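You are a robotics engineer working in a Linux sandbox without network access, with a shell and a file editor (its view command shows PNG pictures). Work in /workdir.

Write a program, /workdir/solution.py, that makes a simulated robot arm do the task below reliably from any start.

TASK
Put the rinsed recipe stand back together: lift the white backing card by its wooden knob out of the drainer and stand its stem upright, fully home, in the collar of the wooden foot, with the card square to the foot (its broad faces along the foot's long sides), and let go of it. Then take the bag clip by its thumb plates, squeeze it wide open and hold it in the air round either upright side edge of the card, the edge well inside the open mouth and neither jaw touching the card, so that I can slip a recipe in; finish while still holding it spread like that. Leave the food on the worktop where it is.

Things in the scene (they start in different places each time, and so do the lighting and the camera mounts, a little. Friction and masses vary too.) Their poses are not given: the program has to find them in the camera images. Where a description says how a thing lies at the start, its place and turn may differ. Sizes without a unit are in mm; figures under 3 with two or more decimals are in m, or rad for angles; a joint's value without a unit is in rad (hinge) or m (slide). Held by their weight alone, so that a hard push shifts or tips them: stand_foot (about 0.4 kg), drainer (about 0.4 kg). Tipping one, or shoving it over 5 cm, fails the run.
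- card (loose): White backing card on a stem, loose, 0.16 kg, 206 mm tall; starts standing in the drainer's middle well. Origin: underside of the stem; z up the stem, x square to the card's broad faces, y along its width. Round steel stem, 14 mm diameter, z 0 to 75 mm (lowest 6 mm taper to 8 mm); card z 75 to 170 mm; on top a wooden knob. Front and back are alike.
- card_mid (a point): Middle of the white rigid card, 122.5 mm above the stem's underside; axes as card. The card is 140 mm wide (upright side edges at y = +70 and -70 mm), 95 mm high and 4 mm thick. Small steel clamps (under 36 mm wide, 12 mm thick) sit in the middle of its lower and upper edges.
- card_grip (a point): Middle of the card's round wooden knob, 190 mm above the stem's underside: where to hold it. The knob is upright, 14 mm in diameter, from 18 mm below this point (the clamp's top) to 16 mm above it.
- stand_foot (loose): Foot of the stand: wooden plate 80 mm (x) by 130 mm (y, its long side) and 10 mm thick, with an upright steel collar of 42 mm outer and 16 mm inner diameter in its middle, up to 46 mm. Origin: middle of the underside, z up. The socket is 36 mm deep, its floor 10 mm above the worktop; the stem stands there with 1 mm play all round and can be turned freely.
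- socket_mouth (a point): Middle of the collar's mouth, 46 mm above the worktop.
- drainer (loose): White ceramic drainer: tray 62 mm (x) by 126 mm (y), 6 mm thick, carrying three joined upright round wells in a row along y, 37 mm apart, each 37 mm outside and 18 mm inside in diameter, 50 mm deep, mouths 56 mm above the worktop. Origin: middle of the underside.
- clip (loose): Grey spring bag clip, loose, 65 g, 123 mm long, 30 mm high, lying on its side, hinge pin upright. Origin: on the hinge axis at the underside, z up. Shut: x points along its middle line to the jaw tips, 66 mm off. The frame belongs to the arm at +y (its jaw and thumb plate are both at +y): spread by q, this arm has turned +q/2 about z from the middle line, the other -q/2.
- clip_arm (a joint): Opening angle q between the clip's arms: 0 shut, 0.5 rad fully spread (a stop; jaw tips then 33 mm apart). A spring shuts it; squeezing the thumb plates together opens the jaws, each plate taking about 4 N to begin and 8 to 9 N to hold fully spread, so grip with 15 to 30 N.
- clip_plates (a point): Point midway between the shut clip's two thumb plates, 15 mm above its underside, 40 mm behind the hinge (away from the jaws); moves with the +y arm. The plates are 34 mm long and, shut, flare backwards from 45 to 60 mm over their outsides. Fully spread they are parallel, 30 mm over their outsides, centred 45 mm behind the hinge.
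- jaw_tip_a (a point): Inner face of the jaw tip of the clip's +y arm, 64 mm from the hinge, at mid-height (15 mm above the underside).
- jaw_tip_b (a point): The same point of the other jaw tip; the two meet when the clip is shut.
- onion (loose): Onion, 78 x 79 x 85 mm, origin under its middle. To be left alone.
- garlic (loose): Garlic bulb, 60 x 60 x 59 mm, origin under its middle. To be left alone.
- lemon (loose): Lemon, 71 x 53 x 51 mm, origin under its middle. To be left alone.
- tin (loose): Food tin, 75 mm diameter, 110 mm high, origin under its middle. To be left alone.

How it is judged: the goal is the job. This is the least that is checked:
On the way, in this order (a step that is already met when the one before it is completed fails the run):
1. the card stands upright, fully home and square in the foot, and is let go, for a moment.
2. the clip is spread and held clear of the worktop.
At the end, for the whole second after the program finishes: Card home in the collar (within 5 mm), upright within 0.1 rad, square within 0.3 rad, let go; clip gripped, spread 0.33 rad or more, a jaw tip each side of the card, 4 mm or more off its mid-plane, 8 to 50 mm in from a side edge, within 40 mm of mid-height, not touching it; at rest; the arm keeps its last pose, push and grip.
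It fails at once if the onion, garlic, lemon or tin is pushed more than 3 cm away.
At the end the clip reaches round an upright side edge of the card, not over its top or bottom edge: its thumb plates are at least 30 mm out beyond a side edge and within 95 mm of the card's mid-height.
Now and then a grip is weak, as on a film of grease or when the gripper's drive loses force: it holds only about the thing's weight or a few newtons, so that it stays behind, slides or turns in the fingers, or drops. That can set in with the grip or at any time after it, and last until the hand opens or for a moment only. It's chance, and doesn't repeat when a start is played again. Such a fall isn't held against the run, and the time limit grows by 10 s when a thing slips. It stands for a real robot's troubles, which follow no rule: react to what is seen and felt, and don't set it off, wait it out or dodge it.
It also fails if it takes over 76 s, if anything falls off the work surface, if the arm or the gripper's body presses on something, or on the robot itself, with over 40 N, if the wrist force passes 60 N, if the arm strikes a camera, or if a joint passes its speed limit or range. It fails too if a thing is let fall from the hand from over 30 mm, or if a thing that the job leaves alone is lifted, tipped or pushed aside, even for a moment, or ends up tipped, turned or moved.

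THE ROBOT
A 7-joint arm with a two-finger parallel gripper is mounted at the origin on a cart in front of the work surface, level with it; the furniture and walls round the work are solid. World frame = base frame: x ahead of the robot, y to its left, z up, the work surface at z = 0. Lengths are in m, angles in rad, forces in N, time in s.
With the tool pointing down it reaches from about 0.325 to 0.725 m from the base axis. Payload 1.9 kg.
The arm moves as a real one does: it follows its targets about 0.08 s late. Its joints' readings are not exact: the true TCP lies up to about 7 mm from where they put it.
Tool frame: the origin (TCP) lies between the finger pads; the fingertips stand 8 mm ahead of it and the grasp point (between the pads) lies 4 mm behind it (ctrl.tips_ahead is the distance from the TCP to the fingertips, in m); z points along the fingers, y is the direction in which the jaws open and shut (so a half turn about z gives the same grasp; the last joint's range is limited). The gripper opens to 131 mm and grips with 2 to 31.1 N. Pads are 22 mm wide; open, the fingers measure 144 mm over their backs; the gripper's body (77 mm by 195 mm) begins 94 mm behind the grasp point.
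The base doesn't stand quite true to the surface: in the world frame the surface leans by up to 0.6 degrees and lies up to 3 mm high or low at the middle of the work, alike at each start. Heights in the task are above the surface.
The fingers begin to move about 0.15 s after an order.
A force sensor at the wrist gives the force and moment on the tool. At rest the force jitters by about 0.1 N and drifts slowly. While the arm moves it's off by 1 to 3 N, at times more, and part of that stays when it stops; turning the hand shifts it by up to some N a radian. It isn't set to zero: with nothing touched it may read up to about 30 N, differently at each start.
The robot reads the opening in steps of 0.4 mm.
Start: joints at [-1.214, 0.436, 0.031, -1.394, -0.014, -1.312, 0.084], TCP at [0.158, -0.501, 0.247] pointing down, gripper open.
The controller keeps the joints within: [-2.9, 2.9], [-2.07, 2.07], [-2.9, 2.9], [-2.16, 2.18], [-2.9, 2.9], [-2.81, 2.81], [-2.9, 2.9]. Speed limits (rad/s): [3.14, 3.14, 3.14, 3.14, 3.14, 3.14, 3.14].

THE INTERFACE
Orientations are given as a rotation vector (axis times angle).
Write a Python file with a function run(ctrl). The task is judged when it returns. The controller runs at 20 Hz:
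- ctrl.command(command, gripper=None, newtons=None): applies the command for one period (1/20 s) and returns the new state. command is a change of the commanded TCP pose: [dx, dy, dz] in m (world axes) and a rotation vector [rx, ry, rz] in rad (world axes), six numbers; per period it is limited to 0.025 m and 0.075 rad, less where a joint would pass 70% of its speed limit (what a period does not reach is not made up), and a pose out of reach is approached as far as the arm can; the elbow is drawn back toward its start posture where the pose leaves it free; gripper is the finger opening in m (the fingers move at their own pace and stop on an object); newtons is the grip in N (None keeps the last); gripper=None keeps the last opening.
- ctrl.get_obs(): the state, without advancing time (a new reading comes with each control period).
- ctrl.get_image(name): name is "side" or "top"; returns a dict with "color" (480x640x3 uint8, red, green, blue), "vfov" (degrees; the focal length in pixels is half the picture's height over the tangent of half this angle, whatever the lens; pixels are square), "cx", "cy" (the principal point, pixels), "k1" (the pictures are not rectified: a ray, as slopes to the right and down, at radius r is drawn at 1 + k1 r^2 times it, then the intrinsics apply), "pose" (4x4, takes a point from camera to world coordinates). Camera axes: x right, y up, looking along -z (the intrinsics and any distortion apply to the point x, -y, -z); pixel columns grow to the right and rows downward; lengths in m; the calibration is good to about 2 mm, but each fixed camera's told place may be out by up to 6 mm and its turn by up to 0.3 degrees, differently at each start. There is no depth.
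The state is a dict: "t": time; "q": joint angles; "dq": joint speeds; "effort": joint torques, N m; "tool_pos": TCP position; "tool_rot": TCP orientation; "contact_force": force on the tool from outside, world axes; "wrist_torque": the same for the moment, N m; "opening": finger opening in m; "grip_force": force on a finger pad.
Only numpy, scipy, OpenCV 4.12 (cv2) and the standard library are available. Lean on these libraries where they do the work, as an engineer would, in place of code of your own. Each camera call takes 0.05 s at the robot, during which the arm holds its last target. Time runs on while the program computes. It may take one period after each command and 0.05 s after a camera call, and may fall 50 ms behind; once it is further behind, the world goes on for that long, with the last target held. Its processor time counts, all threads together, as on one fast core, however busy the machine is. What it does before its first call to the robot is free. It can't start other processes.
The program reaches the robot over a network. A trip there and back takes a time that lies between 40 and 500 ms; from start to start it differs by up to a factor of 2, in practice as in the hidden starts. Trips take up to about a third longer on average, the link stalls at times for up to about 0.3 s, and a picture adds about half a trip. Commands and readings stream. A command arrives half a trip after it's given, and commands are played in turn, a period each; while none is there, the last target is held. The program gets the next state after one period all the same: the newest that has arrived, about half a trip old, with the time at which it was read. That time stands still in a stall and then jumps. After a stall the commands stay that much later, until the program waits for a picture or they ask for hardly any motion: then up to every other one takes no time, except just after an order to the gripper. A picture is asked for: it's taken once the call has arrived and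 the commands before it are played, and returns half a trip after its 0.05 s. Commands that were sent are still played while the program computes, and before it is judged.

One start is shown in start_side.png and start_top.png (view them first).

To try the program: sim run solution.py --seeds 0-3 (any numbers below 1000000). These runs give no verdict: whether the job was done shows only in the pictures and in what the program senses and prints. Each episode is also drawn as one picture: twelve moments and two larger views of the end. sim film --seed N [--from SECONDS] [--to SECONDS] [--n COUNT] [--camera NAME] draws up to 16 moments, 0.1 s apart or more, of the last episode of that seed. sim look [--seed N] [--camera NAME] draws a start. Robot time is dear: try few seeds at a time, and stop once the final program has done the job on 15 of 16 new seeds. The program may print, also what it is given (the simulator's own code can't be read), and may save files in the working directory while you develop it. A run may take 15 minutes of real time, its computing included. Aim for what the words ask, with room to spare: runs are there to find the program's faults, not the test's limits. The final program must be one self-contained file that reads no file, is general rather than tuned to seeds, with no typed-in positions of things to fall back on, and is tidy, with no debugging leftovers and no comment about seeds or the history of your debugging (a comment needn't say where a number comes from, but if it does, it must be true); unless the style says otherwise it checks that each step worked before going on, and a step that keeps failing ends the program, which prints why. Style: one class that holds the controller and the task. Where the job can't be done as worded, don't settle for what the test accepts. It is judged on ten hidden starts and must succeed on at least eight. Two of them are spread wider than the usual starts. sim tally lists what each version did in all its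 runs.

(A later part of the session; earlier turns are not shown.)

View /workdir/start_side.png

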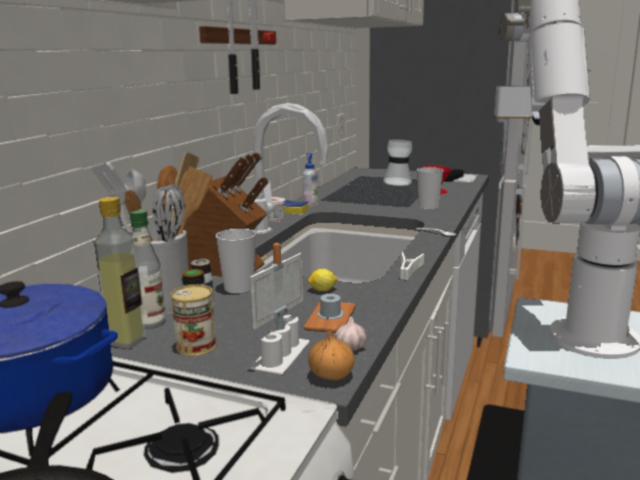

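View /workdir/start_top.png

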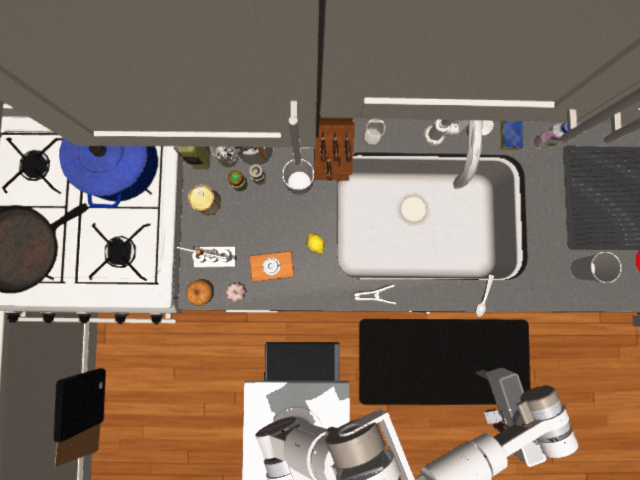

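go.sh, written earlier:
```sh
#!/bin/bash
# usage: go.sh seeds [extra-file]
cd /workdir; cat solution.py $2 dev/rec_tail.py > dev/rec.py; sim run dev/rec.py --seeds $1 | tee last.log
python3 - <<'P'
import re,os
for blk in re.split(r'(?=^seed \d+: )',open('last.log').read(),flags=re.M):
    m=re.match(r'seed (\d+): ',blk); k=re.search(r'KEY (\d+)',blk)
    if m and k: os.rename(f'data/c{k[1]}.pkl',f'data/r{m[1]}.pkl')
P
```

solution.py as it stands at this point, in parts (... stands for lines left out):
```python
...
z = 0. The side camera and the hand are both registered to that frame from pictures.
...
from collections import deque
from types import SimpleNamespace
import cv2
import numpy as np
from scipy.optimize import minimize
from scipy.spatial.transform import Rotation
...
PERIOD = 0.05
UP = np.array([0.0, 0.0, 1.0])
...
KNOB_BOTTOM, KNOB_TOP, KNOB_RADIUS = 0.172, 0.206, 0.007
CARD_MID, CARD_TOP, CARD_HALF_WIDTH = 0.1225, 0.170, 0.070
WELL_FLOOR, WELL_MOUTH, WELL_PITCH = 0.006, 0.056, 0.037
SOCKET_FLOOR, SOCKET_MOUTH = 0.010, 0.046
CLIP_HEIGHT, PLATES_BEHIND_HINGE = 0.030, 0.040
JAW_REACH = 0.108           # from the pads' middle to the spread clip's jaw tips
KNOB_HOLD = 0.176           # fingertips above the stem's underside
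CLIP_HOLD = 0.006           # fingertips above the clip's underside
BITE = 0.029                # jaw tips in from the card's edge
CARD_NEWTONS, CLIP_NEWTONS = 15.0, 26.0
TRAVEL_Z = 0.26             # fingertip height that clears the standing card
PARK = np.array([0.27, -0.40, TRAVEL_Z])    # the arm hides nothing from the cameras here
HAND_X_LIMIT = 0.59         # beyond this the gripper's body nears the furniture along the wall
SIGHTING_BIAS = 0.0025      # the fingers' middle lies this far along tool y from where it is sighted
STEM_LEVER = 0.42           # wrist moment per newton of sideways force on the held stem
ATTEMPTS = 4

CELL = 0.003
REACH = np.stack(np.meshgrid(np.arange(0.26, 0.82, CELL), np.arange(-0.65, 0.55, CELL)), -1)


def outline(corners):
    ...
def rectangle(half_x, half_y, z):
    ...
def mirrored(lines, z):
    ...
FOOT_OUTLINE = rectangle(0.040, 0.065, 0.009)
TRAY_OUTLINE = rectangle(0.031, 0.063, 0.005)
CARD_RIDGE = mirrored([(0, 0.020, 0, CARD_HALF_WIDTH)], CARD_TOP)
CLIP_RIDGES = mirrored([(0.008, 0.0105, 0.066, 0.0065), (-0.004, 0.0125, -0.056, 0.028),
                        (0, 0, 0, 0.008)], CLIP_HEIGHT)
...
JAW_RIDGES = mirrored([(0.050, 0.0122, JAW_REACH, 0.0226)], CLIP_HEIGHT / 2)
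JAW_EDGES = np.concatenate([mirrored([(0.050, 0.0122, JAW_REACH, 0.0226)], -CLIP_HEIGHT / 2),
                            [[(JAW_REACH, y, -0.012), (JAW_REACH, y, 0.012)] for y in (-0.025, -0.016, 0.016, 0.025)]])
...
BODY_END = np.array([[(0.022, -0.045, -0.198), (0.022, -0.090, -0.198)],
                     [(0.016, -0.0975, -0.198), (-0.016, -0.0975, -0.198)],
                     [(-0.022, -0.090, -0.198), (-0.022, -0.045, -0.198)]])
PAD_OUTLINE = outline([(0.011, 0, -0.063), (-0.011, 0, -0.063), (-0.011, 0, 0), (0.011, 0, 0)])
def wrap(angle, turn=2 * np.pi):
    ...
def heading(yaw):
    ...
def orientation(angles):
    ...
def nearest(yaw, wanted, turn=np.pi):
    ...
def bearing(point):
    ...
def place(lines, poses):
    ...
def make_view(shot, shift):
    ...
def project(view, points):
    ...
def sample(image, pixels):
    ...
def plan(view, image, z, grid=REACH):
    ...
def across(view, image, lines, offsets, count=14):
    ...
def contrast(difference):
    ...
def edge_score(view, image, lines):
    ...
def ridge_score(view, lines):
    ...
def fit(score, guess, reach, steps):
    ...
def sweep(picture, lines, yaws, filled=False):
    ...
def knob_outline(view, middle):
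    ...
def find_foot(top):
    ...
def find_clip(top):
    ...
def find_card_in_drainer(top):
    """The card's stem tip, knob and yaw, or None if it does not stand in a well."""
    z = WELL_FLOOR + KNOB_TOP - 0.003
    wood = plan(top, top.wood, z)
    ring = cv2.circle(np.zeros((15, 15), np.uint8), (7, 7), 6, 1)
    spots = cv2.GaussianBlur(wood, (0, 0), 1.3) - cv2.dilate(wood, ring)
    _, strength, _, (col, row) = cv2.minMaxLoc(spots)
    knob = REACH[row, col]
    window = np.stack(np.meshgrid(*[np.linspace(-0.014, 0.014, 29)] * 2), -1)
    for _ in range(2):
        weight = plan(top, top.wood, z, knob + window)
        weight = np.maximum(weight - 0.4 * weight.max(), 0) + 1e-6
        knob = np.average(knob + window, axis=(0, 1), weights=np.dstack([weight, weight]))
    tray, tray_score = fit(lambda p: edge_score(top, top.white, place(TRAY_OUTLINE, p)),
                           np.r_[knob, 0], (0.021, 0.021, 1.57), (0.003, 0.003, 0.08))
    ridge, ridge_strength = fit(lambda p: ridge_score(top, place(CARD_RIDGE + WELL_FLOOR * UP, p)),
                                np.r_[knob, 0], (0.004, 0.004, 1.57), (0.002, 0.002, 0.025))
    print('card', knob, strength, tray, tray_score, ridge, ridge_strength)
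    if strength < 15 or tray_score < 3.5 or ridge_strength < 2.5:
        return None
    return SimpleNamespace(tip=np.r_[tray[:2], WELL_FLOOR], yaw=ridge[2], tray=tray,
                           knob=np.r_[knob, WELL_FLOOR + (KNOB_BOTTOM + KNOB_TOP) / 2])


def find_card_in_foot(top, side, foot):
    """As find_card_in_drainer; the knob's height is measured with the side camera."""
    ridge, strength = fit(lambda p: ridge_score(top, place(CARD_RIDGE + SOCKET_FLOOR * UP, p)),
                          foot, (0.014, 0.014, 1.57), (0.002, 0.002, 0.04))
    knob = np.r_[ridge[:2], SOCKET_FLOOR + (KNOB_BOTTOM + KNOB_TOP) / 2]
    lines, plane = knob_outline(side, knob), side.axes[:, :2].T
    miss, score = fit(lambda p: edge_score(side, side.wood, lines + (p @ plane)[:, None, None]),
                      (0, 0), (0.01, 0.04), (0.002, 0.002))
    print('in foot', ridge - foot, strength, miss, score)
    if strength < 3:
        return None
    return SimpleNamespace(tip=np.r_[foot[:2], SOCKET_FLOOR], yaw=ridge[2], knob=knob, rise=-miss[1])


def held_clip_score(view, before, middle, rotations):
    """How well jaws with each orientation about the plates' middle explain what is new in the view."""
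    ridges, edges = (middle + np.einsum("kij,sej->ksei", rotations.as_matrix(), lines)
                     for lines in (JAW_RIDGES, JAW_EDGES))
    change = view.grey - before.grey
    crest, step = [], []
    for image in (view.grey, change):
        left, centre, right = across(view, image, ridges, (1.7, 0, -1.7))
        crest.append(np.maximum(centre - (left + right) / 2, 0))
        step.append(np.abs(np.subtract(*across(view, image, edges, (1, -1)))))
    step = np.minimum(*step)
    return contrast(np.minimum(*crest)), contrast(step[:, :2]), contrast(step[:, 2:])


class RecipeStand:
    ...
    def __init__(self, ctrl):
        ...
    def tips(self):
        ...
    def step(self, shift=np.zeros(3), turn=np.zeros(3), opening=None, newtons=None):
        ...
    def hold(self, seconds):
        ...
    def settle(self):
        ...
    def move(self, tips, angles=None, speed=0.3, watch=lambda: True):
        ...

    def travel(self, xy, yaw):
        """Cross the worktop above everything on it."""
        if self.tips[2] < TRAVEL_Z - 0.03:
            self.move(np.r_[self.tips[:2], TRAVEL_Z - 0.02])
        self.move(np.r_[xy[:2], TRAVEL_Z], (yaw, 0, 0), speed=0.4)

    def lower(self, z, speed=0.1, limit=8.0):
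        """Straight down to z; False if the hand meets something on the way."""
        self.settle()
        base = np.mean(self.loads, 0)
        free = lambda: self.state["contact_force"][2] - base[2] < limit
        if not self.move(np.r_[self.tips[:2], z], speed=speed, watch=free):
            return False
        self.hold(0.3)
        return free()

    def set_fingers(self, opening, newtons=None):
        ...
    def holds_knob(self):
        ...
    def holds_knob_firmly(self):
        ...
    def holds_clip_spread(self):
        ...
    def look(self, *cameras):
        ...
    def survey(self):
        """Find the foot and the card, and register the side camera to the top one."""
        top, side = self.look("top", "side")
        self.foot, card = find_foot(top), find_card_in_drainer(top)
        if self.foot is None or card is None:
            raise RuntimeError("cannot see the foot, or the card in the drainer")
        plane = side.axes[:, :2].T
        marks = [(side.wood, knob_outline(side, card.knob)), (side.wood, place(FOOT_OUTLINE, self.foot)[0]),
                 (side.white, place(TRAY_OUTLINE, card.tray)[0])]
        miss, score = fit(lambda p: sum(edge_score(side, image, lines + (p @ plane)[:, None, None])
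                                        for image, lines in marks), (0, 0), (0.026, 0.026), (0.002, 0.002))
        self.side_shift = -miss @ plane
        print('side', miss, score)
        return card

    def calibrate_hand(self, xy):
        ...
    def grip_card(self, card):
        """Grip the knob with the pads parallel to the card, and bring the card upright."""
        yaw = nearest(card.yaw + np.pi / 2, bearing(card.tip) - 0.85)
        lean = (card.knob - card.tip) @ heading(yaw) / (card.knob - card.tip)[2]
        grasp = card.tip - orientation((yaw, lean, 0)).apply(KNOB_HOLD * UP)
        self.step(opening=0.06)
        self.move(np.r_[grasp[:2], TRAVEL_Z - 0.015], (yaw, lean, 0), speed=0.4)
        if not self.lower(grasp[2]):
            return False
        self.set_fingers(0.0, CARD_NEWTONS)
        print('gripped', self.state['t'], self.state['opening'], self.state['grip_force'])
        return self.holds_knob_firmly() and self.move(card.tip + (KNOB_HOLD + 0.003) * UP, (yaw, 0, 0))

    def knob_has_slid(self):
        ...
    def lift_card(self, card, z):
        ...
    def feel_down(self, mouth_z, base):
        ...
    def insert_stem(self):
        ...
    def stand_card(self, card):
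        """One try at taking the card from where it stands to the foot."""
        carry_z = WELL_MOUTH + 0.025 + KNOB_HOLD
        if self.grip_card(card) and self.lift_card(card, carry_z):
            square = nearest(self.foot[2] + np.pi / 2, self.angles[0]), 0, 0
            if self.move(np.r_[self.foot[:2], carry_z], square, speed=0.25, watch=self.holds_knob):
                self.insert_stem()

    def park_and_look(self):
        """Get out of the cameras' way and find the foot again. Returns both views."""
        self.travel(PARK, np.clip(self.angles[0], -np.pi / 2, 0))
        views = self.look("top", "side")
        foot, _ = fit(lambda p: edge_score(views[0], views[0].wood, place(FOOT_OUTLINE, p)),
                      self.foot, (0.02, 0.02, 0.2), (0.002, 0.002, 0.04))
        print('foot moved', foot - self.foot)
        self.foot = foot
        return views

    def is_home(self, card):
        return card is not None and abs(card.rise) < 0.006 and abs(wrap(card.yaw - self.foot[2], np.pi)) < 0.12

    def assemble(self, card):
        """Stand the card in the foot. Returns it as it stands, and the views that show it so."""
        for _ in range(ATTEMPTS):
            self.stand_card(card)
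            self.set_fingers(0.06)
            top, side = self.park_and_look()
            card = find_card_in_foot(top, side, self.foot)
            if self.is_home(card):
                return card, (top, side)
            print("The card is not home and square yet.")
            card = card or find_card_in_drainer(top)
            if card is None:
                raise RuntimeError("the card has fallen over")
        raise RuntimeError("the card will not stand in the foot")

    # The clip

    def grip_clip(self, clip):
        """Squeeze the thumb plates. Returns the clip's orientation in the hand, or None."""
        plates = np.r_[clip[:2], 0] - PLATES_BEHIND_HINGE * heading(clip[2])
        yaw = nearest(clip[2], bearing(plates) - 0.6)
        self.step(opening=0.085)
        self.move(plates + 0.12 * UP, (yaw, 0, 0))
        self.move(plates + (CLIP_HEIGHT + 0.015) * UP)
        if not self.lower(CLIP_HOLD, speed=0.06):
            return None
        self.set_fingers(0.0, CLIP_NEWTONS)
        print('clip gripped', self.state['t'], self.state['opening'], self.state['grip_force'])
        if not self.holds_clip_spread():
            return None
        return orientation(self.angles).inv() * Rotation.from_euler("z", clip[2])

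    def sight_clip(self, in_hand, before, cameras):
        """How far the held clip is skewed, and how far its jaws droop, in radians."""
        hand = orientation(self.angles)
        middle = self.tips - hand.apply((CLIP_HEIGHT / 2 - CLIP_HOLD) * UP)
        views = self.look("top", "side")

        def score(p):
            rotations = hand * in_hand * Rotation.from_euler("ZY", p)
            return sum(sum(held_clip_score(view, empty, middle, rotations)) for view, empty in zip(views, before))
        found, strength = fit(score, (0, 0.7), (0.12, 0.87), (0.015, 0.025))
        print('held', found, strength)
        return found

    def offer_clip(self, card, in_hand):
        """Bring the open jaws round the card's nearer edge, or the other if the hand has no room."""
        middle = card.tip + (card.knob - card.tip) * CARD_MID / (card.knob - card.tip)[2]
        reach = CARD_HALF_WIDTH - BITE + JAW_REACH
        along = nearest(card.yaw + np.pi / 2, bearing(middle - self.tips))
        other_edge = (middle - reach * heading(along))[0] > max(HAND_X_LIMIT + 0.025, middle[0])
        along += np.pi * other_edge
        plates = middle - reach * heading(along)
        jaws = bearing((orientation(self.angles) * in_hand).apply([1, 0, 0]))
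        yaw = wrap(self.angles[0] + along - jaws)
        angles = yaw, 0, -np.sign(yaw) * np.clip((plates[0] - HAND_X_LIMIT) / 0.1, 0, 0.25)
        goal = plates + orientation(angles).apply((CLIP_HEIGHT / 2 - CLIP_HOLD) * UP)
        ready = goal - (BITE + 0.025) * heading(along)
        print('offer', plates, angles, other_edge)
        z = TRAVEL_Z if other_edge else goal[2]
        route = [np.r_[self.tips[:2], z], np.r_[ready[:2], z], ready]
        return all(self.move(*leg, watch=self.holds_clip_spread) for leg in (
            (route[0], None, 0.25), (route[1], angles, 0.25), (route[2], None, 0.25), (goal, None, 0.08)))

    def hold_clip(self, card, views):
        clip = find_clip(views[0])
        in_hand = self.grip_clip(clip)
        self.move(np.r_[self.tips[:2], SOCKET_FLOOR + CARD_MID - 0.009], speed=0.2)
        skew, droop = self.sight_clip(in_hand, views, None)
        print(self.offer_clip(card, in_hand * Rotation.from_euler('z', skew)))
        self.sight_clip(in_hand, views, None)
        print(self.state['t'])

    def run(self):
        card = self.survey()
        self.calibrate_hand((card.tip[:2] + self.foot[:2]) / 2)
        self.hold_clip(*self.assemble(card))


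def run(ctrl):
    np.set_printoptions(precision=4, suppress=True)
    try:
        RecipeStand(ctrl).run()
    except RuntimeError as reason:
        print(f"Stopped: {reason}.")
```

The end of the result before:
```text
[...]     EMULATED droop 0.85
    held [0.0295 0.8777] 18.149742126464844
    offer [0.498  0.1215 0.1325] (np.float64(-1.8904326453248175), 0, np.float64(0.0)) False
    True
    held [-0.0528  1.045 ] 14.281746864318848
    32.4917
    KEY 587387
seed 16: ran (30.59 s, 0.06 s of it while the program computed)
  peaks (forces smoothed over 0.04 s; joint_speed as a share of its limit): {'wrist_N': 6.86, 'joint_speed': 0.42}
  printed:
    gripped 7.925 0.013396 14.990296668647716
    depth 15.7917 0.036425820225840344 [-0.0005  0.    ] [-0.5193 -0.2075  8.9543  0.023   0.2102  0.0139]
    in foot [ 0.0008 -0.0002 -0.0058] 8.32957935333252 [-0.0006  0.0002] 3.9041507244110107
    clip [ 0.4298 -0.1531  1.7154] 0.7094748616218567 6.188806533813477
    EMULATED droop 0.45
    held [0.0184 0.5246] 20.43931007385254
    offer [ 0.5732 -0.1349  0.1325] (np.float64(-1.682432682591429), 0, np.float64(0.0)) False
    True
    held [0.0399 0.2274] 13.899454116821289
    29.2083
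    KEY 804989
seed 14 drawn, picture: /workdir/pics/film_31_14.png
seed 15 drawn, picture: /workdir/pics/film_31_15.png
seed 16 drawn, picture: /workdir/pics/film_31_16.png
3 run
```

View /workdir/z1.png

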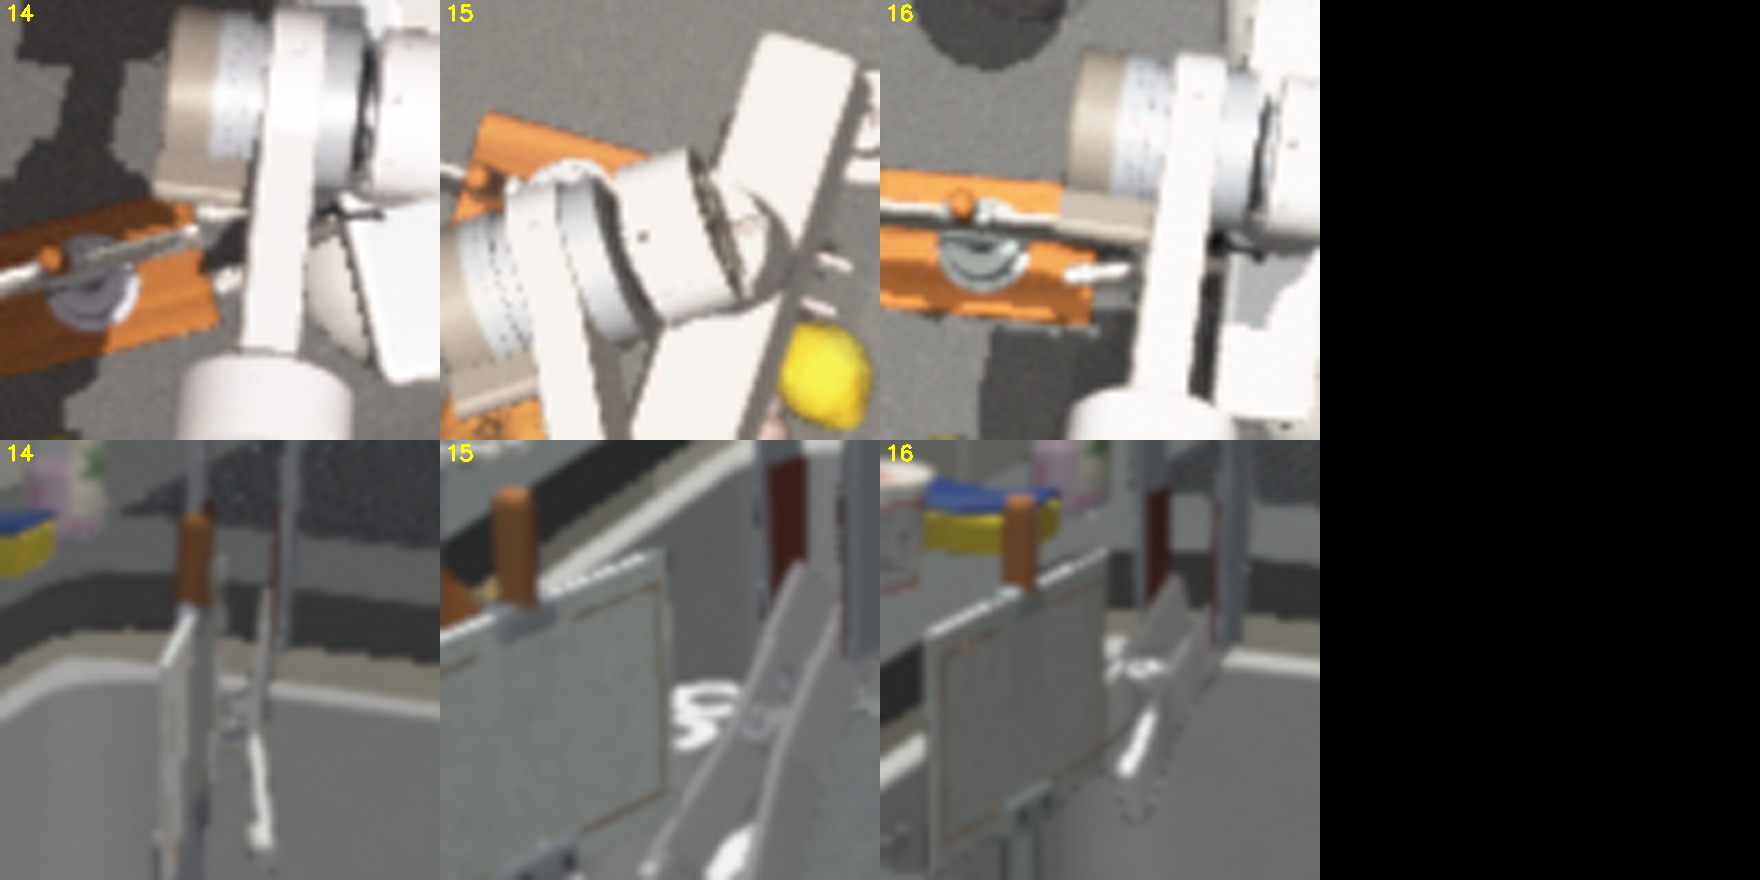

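```bash
cd /workdir; cat > dev/t3.py <<'E'
import sys,pickle,cv2,os; sys.path.insert(0,'.')
from solution import *
import solution; solution.print=lambda *a:None
np.set_printoptions(precision=1,suppress=True,linewidth=250,floatmode='fixed')
def load(s):
    log,pics=pickle.load(open(f'data/r{s}.pkl','rb'))
    class C:
        tips_ahead=.008
        def get_obs(_): return pics[0][2]
    r=RecipeStand(C()); r.travel=r.settle=r.step=lambda *a,**k:None
    def at(i):
        o=pics[i][2]; r.state=o; r.target=o['tool_pos']+[.00113,.0004,-.0002]; r.angles=wrap(Rotation.from_rotvec(o['tool_rot']).as_euler('ZYX')-(0,0,np.pi))
        r.look=lambda *c:[make_view(pics[i-1][1],0),make_view(pics[i][1],r.side_shift)]
    at(1); r.survey(); at(3); r.calibrate_hand(None)
    k=5 if s<8 else 6
    at(len(pics)-1)
    return r,make_view(pics[k][1],r.side_shift),make_view(pics[-1][1],r.side_shift),pics[k][1]['color'].astype(np.float32),pics[-1][1]['color'].astype(np.float32)
if __name__=='__main__':
  for s in range(17):
    r,bg,v,B,V=load(s)
    hand=orientation(r.angles); mid=r.tips-hand.apply(.009*UP); ih=Rotation.from_matrix(np.diag([-1,1,-1.]))
    d=np.arange(-.2,1.5,.1)
    def run(fn):
        out=[]
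        for x in d:
            P=np.array([(sk,x+e) for sk in np.arange(-.07,.03,.015) for e in (-.033,0,.033)])
            out.append(fn(hand*ih*Rotation.from_euler('ZY',P)).max())
        return np.array(out)
    def lines(rot,L): return mid+np.einsum("kij,sej->ksei",rot.as_matrix(),L)
    a=run(lambda rot: sum(held_clip_score(v,bg,mid,rot)))
    gain=np.maximum((V-B).max(-1)-2,0)
    FACE=np.concatenate([mirrored([(.05,.0135,.106,.0235)],z) for z in (-.012,-.004,.004,.012)])
    b=run(lambda rot: contrast(np.minimum(across(v,gain,lines(rot,FACE),(0,))[0],30)))
    print(s,'edge %.2f'%d[a.argmax()],a); print('   face %.2f'%d[b.argmax()],b,' sum %.2f'%d[(a+3*b).argmax()])
E
python3 dev/t3.py
```

```text
0 edge 0.00 [4.3 3.8 5.3 1.6 2.0 1.4 0.9 1.4 2.1 2.0 1.0 0.9 1.3 1.4 1.8 1.8 1.7]
   face -0.20 [2.1 1.9 1.7 1.2 0.9 0.6 0.4 0.3 0.1 0.1 0.0 0.0 0.0 0.0 0.0 0.0 0.0]  sum -0.20
1 edge 0.00 [4.1 4.5 6.9 5.0 4.0 2.9 1.1 1.1 0.7 0.5 0.4 0.4 0.9 1.9 2.3 2.3 1.8]
   face -0.10 [2.4 2.7 2.6 2.1 1.9 1.6 0.9 0.5 0.3 0.1 0.0 0.0 0.0 0.0 0.0 0.0 0.0]  sum 0.00
2 edge 0.00 [4.0 4.6 7.1 2.8 1.9 2.9 2.5 2.8 2.7 3.0 3.0 2.8 3.1 3.0 2.5 3.8 3.5]
   face -0.10 [2.1 2.2 2.2 1.8 1.5 1.2 0.9 0.6 0.4 0.3 0.1 0.0 0.0 0.0 0.0 0.0 0.0]  sum 0.00
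3 edge -0.10 [3.5 4.5 4.5 1.8 0.5 0.3 0.4 0.4 0.3 0.3 0.3 0.2 0.2 0.2 0.2 0.2 0.2]
   face -0.20 [1.8 1.3 0.8 0.4 0.1 0.1 0.0 0.0 0.0 0.0 0.0 0.0 0.0 0.0 0.0 0.0 0.0]  sum -0.20
4 edge 0.00 [3.8 2.6 4.7 2.4 0.7 1.3 0.9 0.7 0.7 0.9 1.6 2.3 2.3 2.0 1.9 1.5 1.1]
   face -0.20 [2.2 2.1 2.1 1.7 1.3 1.0 0.7 0.5 0.4 0.3 0.2 0.1 0.1 0.1 0.1 0.2 0.2]  sum 0.00
5 edge 0.00 [3.7 5.1 5.3 2.6 1.2 1.0 1.1 1.0 0.8 0.5 0.3 0.3 0.2 0.2 0.1 0.1 0.1]
   face -0.20 [1.8 1.4 1.0 0.5 0.3 0.3 0.2 0.2 0.2 0.2 0.1 0.0 0.0 0.0 0.0 0.0 0.0]  sum -0.10
6 edge 0.00 [4.1 3.4 5.2 2.3 1.0 1.1 1.2 0.9 0.5 0.7 1.4 1.8 1.7 1.8 2.6 2.6 1.9]
   face -0.20 [1.6 1.5 1.5 1.0 0.8 0.7 0.6 0.5 0.4 0.4 0.3 0.1 0.1 0.1 0.1 0.1 0.1]  sum 0.00
7 edge 0.00 [2.5 2.3 2.9 1.5 0.8 0.9 0.8 0.6 0.5 0.4 0.3 0.4 0.5 0.8 0.8 0.7 0.4]
   face -0.20 [1.0 0.8 0.8 0.6 0.5 0.4 0.4 0.3 0.2 0.2 0.1 0.0 0.0 0.0 0.0 0.0 0.0]  sum -0.20
8 edge 0.00 [6.7 7.3 7.5 5.6 3.4 2.1 1.4 1.2 2.1 2.3 2.5 2.5 2.5 2.0 1.3 1.6 1.5]
   face 0.00 [1.8 2.0 2.1 1.8 1.4 0.9 0.5 0.2 0.1 0.0 0.0 0.0 0.0 0.0 0.0 0.0 0.1]  sum 0.00
9 edge -0.20 [6.7 5.7 5.4 3.9 2.4 1.4 0.7 0.5 0.5 0.5 0.5 0.4 0.4 0.4 0.3 0.3 0.3]
   face -0.20 [1.6 1.4 0.9 0.5 0.2 0.1 0.0 0.0 0.0 0.0 0.1 0.1 0.1 0.1 0.1 0.1 0.1]  sum -0.20
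10 edge 0.00 [1.4 1.7 2.5 1.4 0.7 1.0 0.9 0.7 0.7 0.6 0.5 0.3 0.4 0.5 0.5 0.5 0.5]
   face 0.00 [0.9 1.2 1.4 1.2 1.0 0.8 0.6 0.5 0.4 0.3 0.2 0.2 0.1 0.1 0.1 0.1 0.2]  sum 0.00
11 edge 0.00 [1.5 1.5 3.5 2.0 0.9 1.5 1.3 0.5 0.3 0.3 0.4 0.3 0.2 0.2 0.2 0.2 0.2]
   face 0.00 [1.7 1.9 2.0 1.8 1.6 1.3 1.0 0.7 0.5 0.4 0.2 0.1 0.0 0.0 0.0 0.0 0.0]  sum 0.00
12 edge -0.20 [2.4 1.9 2.3 1.7 0.8 0.7 0.8 0.9 0.8 0.5 0.3 0.2 0.2 0.2 0.2 0.2 0.2]
   face -0.20 [1.0 0.6 0.5 0.4 0.3 0.3 0.3 0.3 0.2 0.1 0.1 0.0 0.0 0.0 0.0 0.0 0.0]  sum -0.20
13 edge -0.10 [3.3 4.5 4.2 3.0 1.2 1.0 1.1 1.2 1.4 1.4 1.1 1.2 1.0 1.0 1.0 1.3 1.3]
   face -0.20 [1.4 1.4 1.4 1.2 0.8 0.5 0.2 0.1 0.1 0.1 0.1 0.0 0.0 0.0 0.0 0.0 0.0]  sum -0.10
14 edge 0.70 [3.6 4.4 4.3 4.4 4.8 5.6 5.9 6.5 7.5 8.0 7.6 7.1 7.0 6.9 6.9 6.8 6.1]
   face 0.80 [1.8 1.3 1.1 1.1 1.3 1.6 1.8 1.9 1.9 2.0 2.0 2.0 2.0 1.9 1.8 1.7 1.4]  sum 0.70
15 edge 1.00 [1.4 1.4 1.3 1.4 1.5 1.4 2.6 3.6 4.4 3.9 2.8 3.6 5.1 3.7 3.3 2.8 1.7]
   face 0.80 [0.3 0.3 0.5 0.7 0.7 0.7 0.8 0.8 0.8 1.0 1.1 1.1 1.0 0.6 0.4 0.4 0.5]  sum 1.00
16 edge 0.20 [4.4 4.1 3.1 3.8 5.8 5.5 4.3 3.8 3.7 3.6 2.3 1.8 1.9 1.9 1.5 1.5 1.7]
   face 0.30 [0.7 0.7 0.7 0.9 1.1 1.2 1.2 1.1 0.8 0.5 0.2 0.4 0.5 0.7 0.8 0.8 0.7]  sum 0.20
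```

```bash
cd /workdir; python3 - <<'E'
s=open('solution.py').read()
def rep(a,b):
    global s
    assert s.count(a)==1,(s.count(a),a)
    s=s.replace(a,b)
rep("    return contrast(np.minimum(*crest)), contrast(step[:, :2]), contrast(step[:, 2:])","    return contrast(np.minimum(*crest)) + contrast(step[:, :2]) + contrast(step[:, 2:])")
a=s.index("    def park_and_look"); b=s.index("def run(ctrl)")
s=s[:a]+'''    def is_home(self, card):
        return (card.in_foot and abs(card.rise) < 0.006
                and abs(wrap(card.yaw - self.foot[2], np.pi)) < 0.12)

    # The clip

    def grip_clip(self, plates, jaws, card):
        """Come down on the thumb plates and squeeze them."""
        yaw = nearest(jaws, bearing(plates) - 0.6)
        card_line = card.tip + np.outer(np.linspace(-1, 1, 15), CARD_HALF_WIDTH * heading(card.yaw + np.pi / 2))
        x, y, _ = orientation((yaw, 0, 0)).inv().apply(card_line - plates).T
        if np.any((x > -0.060) & (x < 0.028) & (np.abs(y) < 0.105)):
            raise RuntimeError("the clip lies too near the card for the hand to reach it")
        self.step(opening=0.085)
        self.travel(plates, yaw)
        self.move(plates + (CLIP_HEIGHT + 0.012) * UP)
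        if not self.lower(CLIP_HOLD, speed=0.045):
            return False
        self.set_fingers(0.0, CLIP_NEWTONS)
        print('clip gripped', self.state['t'], self.state['opening'], self.state['grip_force'])
        return self.holds_clip_spread()

    def sight_clip(self, in_hand, before):
        """How far the held clip is skewed and how far its jaws droop, from views with it absent."""
        hand = orientation(self.angles)
        middle = self.tips - hand.apply((CLIP_HEIGHT / 2 - CLIP_HOLD) * UP)
        pairs = list(zip(self.look(*before), before.values()))

        def score(p):
            rotations = hand * in_hand * Rotation.from_euler("ZY", p)
            return sum(held_clip_score(view, empty, middle, rotations) for view, empty in pairs)
        found, strength = fit(score, (-0.02, 0.7), (0.06, 0.87), (0.015, 0.025))
        print('held', found, strength)
        return found

    def route_to_card(self, card, in_hand):
        """Legs (fingertips, angles, speed) that bring the open jaws round one edge of the card."""
        middle = card.tip + (card.knob - card.tip) * CARD_MID / (card.knob - card.tip)[2]
        reach, run_in = CARD_HALF_WIDTH - BITE + JAW_REACH, BITE + 0.025
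        along = heading(nearest(card.yaw + np.pi / 2, bearing(middle - self.tips)))
        cramped = (middle - reach * along)[0] > max(HAND_X_LIMIT + 0.02, middle[0])
        other_edge = cramped and np.linalg.norm((middle + (reach + run_in) * along)[:2]) < ARM_REACH
        along = -along if other_edge else along
        plates = middle - reach * along
        jaws = bearing((orientation(self.angles) * in_hand).apply([1, 0, 0]))
        yaw = wrap(self.angles[0] + bearing(along) - jaws)
        lean_back = np.clip((plates[0] - HAND_X_LIMIT) / 0.1, 0, 0.2)
        angles = yaw, 0, -np.sign(yaw) * lean_back
        goal = plates + orientation(angles).apply((CLIP_HEIGHT / 2 - CLIP_HOLD) * UP) + 0.004 * UP
        ready = goal - run_in * along
        print('offer', plates, angles, other_edge)
        if other_edge:
            legs = [(np.r_[self.tips[:2], TRAVEL_Z], self.angles), (np.r_[ready[:2], TRAVEL_Z], angles)]
        else:
            legs = [(self.tips - max((self.tips - ready) @ along, 0) * along, self.angles)]
        return [(*leg, 0.25) for leg in legs + [(ready, angles)]] + [(goal, angles, 0.08)]

    def put_clip_down(self, plates, jaws):
        """Lay the clip where it was, on an arc that levels it if its jaws droop."""
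        def fingertips(droop):
            ahead = JAW_REACH * (1 - np.cos(droop)) + CLIP_HEIGHT / 2 * np.sin(droop)
            above = JAW_REACH * np.sin(droop) + CLIP_HEIGHT / 2 * (np.cos(droop) - 1)
            return plates + ahead * heading(jaws) + (CLIP_HOLD + above) * UP
        self.step(newtons=12.0)
        self.move(fingertips(1.4), speed=0.25)
        for droop in 0.7 + 0.7 * np.cos(np.linspace(0, np.pi, 36)):
            self.step(fingertips(droop) - self.tips)
        self.hold(0.2)

    def hold_clip(self, card, top, side):
        """One try at taking the clip and holding it spread round the card's edge."""
        clip = find_clip(top)
        if clip is None:
            raise RuntimeError("cannot see the clip lying on the worktop")
        plates = np.r_[clip[:2], 0] - PLATES_BEHIND_HINGE * heading(clip[2])
        if not self.grip_clip(plates, clip[2], card):
            return False
        in_hand = orientation(self.angles).inv() * Rotation.from_euler("z", clip[2])
        way_back = [(plates + CARD_MID * UP, self.angles, 0.2)]
        if self.move(*way_back[0], watch=self.holds_clip_spread):
            skew, droop = self.sight_clip(in_hand, {"top": top, "side": side})
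            if droop < MOST_DROOP:
                for leg in self.route_to_card(card, in_hand * Rotation.from_euler("z", skew)):
                    if not self.move(*leg, watch=self.holds_clip_spread):
                        break
                    way_back.append((*leg[:2], 0.25))
                else:
                    if self.sight_clip(in_hand, {"side": side})[1] < MOST_DROOP and self.holds_clip_spread():
                        return True
                    if self.state["t"] > LAST_RETRY:
                        raise RuntimeError("the clip has shifted in the hand, with no time to regrip it")
        self.hold(0.3)
        has_clip = lambda: self.state["opening"] > 0.02
        if has_clip() and all(self.move(*leg, watch=has_clip) for leg in reversed(way_back)):
            self.put_clip_down(plates, clip[2])
        return False

    # The task

    def let_go_and_look(self):
        """Open the hand, get out of the cameras' way, and find the foot and the card again."""
        self.set_fingers(0.085 if self.state["opening"] > 0.02 else 0.06)
        self.travel(PARK, np.clip(self.angles[0], -np.pi / 2, 0))
        top, side = self.look("top", "side")
        self.foot, _ = fit(lambda p: edge_score(top, top.wood, place(FOOT_OUTLINE, p)),
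                           self.foot, (0.02, 0.02, 0.2), (0.002, 0.002, 0.04))
        card = find_card_in_foot(top, side, self.foot) or find_card_in_drainer(top)
        if card is None:
            raise RuntimeError("the card stands neither in the foot nor in the drainer")
        return card, top, side

    def run(self):
        card, top, side = self.survey()
        self.calibrate_hand((card.tip[:2] + self.foot[:2]) / 2)
        card_tries = clip_tries = 0
        while True:
            if not self.is_home(card):
                card_tries += 1
                if card_tries > ATTEMPTS:
                    raise RuntimeError("the card will not stand home and square in the foot")
                print(f"{self.state['t']:.1f} s: standing the card in the foot, try {card_tries}.")
                self.stand_card(card)
            else:
                clip_tries += 1
                if clip_tries > ATTEMPTS:
                    raise RuntimeError("the clip will not stay spread and level in the hand")
                print(f"{self.state['t']:.1f} s: card is home; taking the clip, try {clip_tries}.")
                if self.hold_clip(card, top, side):
                    print(f"{self.state['t']:.1f} s: holding the clip spread round the card's edge.")
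                    return
            card, top, side = self.let_go_and_look()


'''+s[b:]
rep('''        print('side', miss, score)
        return card
''','''        print('side', miss, score)
        return card, top, side
''')
rep("yaw=ridge[2], tray=tray,","yaw=ridge[2], in_foot=False, tray=tray,")
rep("knob=knob, rise=-miss[1])","in_foot=True, knob=knob,\n                           rise=-miss[1] if score > 2 else 0.0)")
rep("ATTEMPTS = 4","ARM_REACH = 0.69\nMOST_DROOP = 0.16           # of the held clip's jaws, in radians\nLAST_RETRY = 56.0           # later than this there is no time to regrip the clip\nATTEMPTS = 3")
rep('''    return SimpleNamespace(tip=np.r_[tray[:2], WELL_FLOOR],''','''    wells = tray[:2] + np.outer((-1, 0, 1), WELL_PITCH * heading(tray[2] + np.pi / 2)[:2])
    well = wells[np.argmin(np.linalg.norm(wells - knob, axis=1))]
    if np.linalg.norm(well - knob) > 0.022:
        return None
    return SimpleNamespace(tip=np.r_[well, WELL_FLOOR],''')
rep("np.r_[knob, 0], (0.021, 0.021, 1.57), (0.003, 0.003, 0.08))","np.r_[knob, 0], (0.024, 0.024, 1.57), (0.003, 0.003, 0.08))")
rep('''        if not self.lower(grasp[2]):''','''        if not self.lower(grasp[2], speed=0.1):''')
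rep("def lower(self, z, speed=0.1, limit=8.0)","def lower(self, z, speed, limit=6.0)")
open('solution.py','w').write(s)
E
cat > dev/faults.py <<'E'

# Development only: emulate troubles, chosen per start.
_C = RecipeStand
_survey, _grip, _step, _gcard, _stand = _C.survey, _C.grip_clip, _C.step, _C.grip_card, _C.stand_card
def survey(self):
    out = _survey(self)
    self.mode = min(MODES, key=lambda m: np.hypot(m[0] - self.foot[0], m[1] - self.foot[1]))[2]; print('EMULATING', self.mode)
    self.armed = None
    return out
def grip_clip(self, plates, jaws, card):
    for th in (0.45, 1.0):
      if f'droop{th}' in self.mode:
        self.mode = self.mode.replace(f'droop{th}', '')
        yaw = nearest(jaws, bearing(plates) - 0.6)
        self.step(opening=0.085); self.move(plates + 0.12 * UP, (yaw, th, 0)); self.move(plates + 0.045 * UP)
        self.move(plates + 0.014 * UP + 0.006 * heading(jaws), speed=0.06); self.hold(.3)
        self.set_fingers(0.0, CLIP_NEWTONS); self.move(plates + 0.10 * UP); self.move(plates + 0.125 * UP, (yaw, 0, 0))
        return True
    ok = _grip(self, plates, jaws, card)
    for name, n, t in (('cliplate', 5.0, 3.6), ('clipearly', 2.0, 0.6), ('clipmid', 2.0, 2.9)):
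        if name in self.mode: self.mode = self.mode.replace(name, ''); self.armed = (self.state['t'] + t, n)
    return ok
def grip_card(self, card):
    ok = _gcard(self, card)
    if 'cardweak' in self.mode: self.mode = self.mode.replace('cardweak', ''); self.armed = (self.state['t'] + 0.1, 2.0)
    return ok
def stand_card(self, card):
    if 'crooked' in self.mode: self.mode = self.mode.replace('crooked', ''); card.yaw += 0; self.foot = self.foot + [0, 0, 0.35]; _stand(self, card); self.foot = self.foot - [0, 0, 0.35]
    else: _stand(self, card)
def step(self, shift=np.zeros(3), turn=np.zeros(3), opening=None, newtons=None):
    if getattr(self, 'armed', None) and self.state['t'] > self.armed[0]:
        newtons = self.armed[1]; opening = 0.0; self.armed = None; print('EMULATED weak drive at', self.state['t'], self.tips)
    _step(self, shift, turn, opening, newtons)
_C.survey, _C.grip_clip, _C.step, _C.grip_card, _C.stand_card = survey, grip_clip, step, grip_card, stand_card
MODES = [(0.5468, 0.2412, 'cardweak cliplate'), (0.4885, 0.0629, 'droop1.0'), (0.5904, 0.2422, 'crooked droop0.45'), (0.5799, 0.2678, 'clipmid'), (0.5598, 0.0084, 'clipearly')]
E
dev/go.sh 8,9,10,11,13 dev/faults.py | grep -v -E "^    (foot|side|hand)"
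```

```text
seed 8: ran (62.99 s, 0.17 s of it while the program computed)
  peaks (forces smoothed over 0.04 s; joint_speed as a share of its limit): {'wrist_N': 5.37, 'joint_speed': 0.45}
  printed:
    card [0.5383 0.0724] 72.57067108154297 [0.5369 0.073  0.0621] 7.357789039611816 [ 0.5389  0.0725 -0.2434] 6.306859016418457
    EMULATING cardweak cliplate
    5.0 s: standing the card in the foot, try 1.
    gripped 8.2 0.013396 14.9725997395241
    EMULATED weak drive at 8.55 [0.5369 0.073  0.1924]
    The knob is slipping: setting the card back.
    in foot [-0.0052  0.0099  0.1023] 1.458465814590454 [-0.0009 -0.0237] 0.6279110312461853
    card [0.5374 0.0728] 78.97627258300781 [0.5367 0.073  0.068 ] 7.291974067687988 [ 0.5375  0.0717 -0.2464] 6.40517520904541
    15.0 s: standing the card in the foot, try 2.
    gripped 19.825 0.013396 14.99391467256018
    slid 0.0 104.104164
    depth 28.075 0.03649081715269495 [0.002  0.0001] [ 0.106   0.051   6.6836 -0.0003  0.0674  0.0058]
    in foot [ 0.0019 -0.0016  0.0036] 8.118627548217773 [-0.0005 -0.0003] 3.6977360248565674
    33.0 s: card is home; taking the clip, try 1.
    clip [ 0.4186 -0.148   1.3369] 0.6812054514884949 6.195102214813232
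    clip gripped 38.1417 0.02955 25.506270825862885
    held [-0.0126 -0.0216] 22.367694854736328
    offer [0.5737 0.0934 0.1325] (np.float64(-1.383981699969479), 0, np.float64(0.0)) False
    EMULATED weak drive at 41.7667 [0.583  0.0405 0.1275]
    in foot [ 0.0014 -0.0003 -0.0018] 8.144720077514648 [-0.0001 -0.0007] 3.7835028171539307
    51.1 s: card is home; taking the clip, try 2.
    clip [ 0.4173 -0.1475  1.3351] 0.6750555634498596 6.090229034423828
    clip gripped 56.2667 0.02955 25.44488489627838
    held [-0.0155 -0.0239] 22.685802459716797
    offer [0.5731 0.0943 0.1325] (np.float64(-1.383035598269994), 0, np.float64(0.0)) False
    held [-0.0162 -0.0308] 7.624176979064941
    61.6 s: holding the clip spread round the card's edge.
    KEY 133082
seed 9: ran (43.89 s, 0.2 s of it while the program computed)
  peaks (forces smoothed over 0.04 s; joint_speed as a share of its limit): {'wrist_N': 6.63, 'joint_speed': 0.42}
  printed:
    card [0.5571 0.2043] 83.38746643066406 [0.5552 0.2039 0.2014] 6.8967204093933105 [ 0.5574  0.205  -0.2877] 5.385097980499268
    EMULATING clipearly
    4.7 s: standing the card in the foot, try 1.
    gripped 8.0833 0.013396 14.98141079652811
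    slid 0.0 97.81062
    depth 16.3333 0.03640441119676244 [ 0.0008 -0.0006] [-0.5538  0.0406  8.3424 -0.0023  0.1965  0.0024]
    in foot [ 0.0021  0.0002 -0.012 ] 8.51246452331543 [-0.0012 -0.0004] 3.914083480834961
    20.4 s: card is home; taking the clip, try 1.
    clip [ 0.432  -0.123   1.4274] 0.7631235122680664 6.897626876831055
    clip gripped 25.8333 0.02955 25.531202852725983
    EMULATED weak drive at 26.4417 [ 0.4262 -0.1626  0.0823]
    in foot [ 0.0019 -0.0035 -0.0113] 8.209014892578125 [-0.0034  0.0002] 3.9276580810546875
    30.4 s: card is home; taking the clip, try 2.
    clip [ 0.381  -0.2799 -1.3925] 0.5571285486221313 7.155581474304199
    clip gripped 35.425 0.02955 25.600554943084717
    held [0.026  0.0501] 20.9601993560791
    offer [ 0.584  -0.1411  0.1325] (np.float64(1.7010093235618822), 0, np.float64(-0.0)) False
    held [ 0.0541 -0.1597] 6.714879989624023
    42.5 s: holding the clip spread round the card's edge.
    KEY 908971
seed 10: ran (64.68 s, 0.16 s of it while the program computed)
  peaks (forces smoothed over 0.04 s; joint_speed as a share of its limit): {'wrist_N': 22.73, 'joint_speed': 0.47}
  printed:
    card [0.586 0.049] 66.80059051513672 [0.5842 0.0499 0.3042] 6.844803333282471 [0.5862 0.0493 0.4085] 6.554664134979248
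    EMULATING crooked droop0.45
    5.2 s: standing the card in the foot, try 1.
    gripped 8.6583 0.013396 14.986494738985101
    slid 0.0 107.7797
    depth 16.725 0.03354594132275607 [0.0009 0.0015] [-0.4043  0.6727  8.6734  0.0283  0.2401 -0.01  ]
    in foot [0.0099 0.0075 0.3166] 6.835594654083252 [-0.0012 -0.0015] 3.3673806190490723
    21.6 s: standing the card in the foot, try 2.
    gripped 27.0833 0.013396 14.996507388754878
    slid 0.0 102.912926
    depth 34.575 0.038249035859595826 [ 0.0012 -0.0001] [-0.1092 -0.2712  4.7689 -0.0057 -0.0486  0.0136]
    in foot [0.0016 0.0002 0.0119] 6.2072367668151855 [ 0.0017 -0.002 ] 3.0265660285949707
    39.5 s: card is home; taking the clip, try 1.
    clip [ 0.4191 -0.1411  1.3917] 0.8379604816436768 6.612752914428711
    held [-0.0045  0.5469] 15.944690704345703
    in foot [ 0.0005 -0.0033  0.015 ] 6.138388633728027 [-0.0012 -0.0012] 2.923234701156616
    53.1 s: card is home; taking the clip, try 2.
    clip [ 0.4185 -0.1433  1.4007] 0.8324993848800659 6.5708441734313965
    clip gripped 58.1917 0.02955 25.555028021335602
    held [-0.0333  0.0139] 16.199708938598633
    offer [0.5608 0.094  0.1325] (np.float64(-1.7394884247627458), 0, np.float64(0.0)) False
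    held [-0.0165 -0.0151] 2.4912798404693604
    63.3 s: holding the clip spread round the card's edge.
    KEY 974654
seed 11: ran (33.97 s, 0.23 s of it while the program computed)
  peaks (forces smoothed over 0.04 s; joint_speed as a share of its limit): {'wrist_N': 6.02, 'joint_speed': 0.42}
  printed:
    card [0.5829 0.0116] 73.05390167236328 [ 0.5813  0.0118 -0.3858] 7.542645454406738 [ 0.5835  0.0107 -0.2082] 6.0780134201049805
    EMULATING clipmid
    4.5 s: standing the card in the foot, try 1.
    gripped 7.8417 0.013396 14.991446859565318
    slid 0.0 108.7745
    depth 15.8 0.0353425513932043 [0.0009 0.0002] [-0.3374  0.3687  8.441   0.0214  0.1675  0.0028]
    in foot [ 0.0003 -0.0046 -0.0065] 6.670520782470703 [-0.0021 -0.0009] 4.188839912414551
    20.6 s: card is home; taking the clip, try 1.
    clip [ 0.4096 -0.2737  1.5753] 0.7357801198959351 7.485324859619141
    clip gripped 25.6083 0.029155999999999998 25.95260202884674
    held [-0.0234 -0.0149] 33.78656005859375
    offer [0.5373 0.1221 0.1325] (np.float64(-1.8385536218797203), 0, np.float64(0.0)) False
    EMULATED weak drive at 28.55 [ 0.4658 -0.1217  0.125 ]
    in foot [ 0.0005 -0.0038 -0.0054] 6.615683555603027 [-0.0013 -0.0009] 4.2395453453063965
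    32.5 s: card is home; taking the clip, try 2.
    clip [0.3416 0.1149 1.4157] 0.46007445454597473 2.272608995437622
    Stopped: cannot see the clip lying on the worktop.
    KEY 003403
seed 13: ran (61.78 s, 0.25 s of it while the program computed)
  peaks (forces smoothed over 0.04 s; joint_speed as a share of its limit): {'wrist_N': 13.21, 'joint_speed': 0.44}
  printed:
    card [0.582  0.2302] 74.50623321533203 [ 0.5813  0.2314 -0.2815] 7.244228839874268 [ 0.5813  0.2298 -0.7064] 6.318307876586914
    EMULATING droop1.0
    4.7 s: standing the card in the foot, try 1.
    gripped 10.525 0.013396 14.998887553811073
    The knob is slipping: setting the card back.
    in foot [ 0.0074  0.0123 -0.2267] 0.8293061852455139 [-0.0017  0.0021] 0.11944099515676498
    card [0.5811 0.2309] 71.97047424316406 [ 0.5813  0.2314 -0.2872] 7.067241191864014 [ 0.5822  0.2325 -0.7095] 6.255989074707031
    16.9 s: standing the card in the foot, try 2.
    gripped 22.7417 0.013396 14.999801516532898
    slid 0.0 104.39128
    depth 31.95 0.03627619026212128 [-0.0009  0.0003] [-0.6337  0.0538 11.3365  0.0733  0.3284 -0.0078]
    in foot [-0.0001 -0.0053  0.0027] 8.0350923538208 [-0.0032 -0.0009] 4.192553520202637
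    36.1 s: card is home; taking the clip, try 1.
    clip [ 0.4125 -0.2157  1.5103] 0.7698860764503479 6.714812278747559
    held [0.0338 0.9894] 17.530563354492188
    in foot [ 0.0003 -0.0018  0.0037] 8.076495170593262 [-0.0019 -0.0012] 4.255073547363281
    51.1 s: card is home; taking the clip, try 2.
    clip [ 0.4134 -0.2131  1.5118] 0.7954111099243164 7.023667812347412
    clip gripped 56.125 0.029155999999999998 25.824250280857086
    held [-0.013 -0.055] 23.619876861572266
    offer [ 0.4678 -0.0857  0.1325] (np.float64(-1.6990789706770846), 0, np.float64(0.0)) False
    held [ 0.0648 -0.12  ] 4.745515823364258
    60.4 s: holding the clip spread round the card's edge.
    KEY 917264
seed 8 drawn, picture: /workdir/pics/film_36_8.png
seed 9 drawn, picture: /workdir/pics/film_36_9.png
seed 10 drawn, picture: /workdir/pics/film_36_10.png
seed 11 drawn, picture: /workdir/pics/film_36_11.png
seed 13 drawn, picture: /workdir/pics/film_36_13.png
5 run
```

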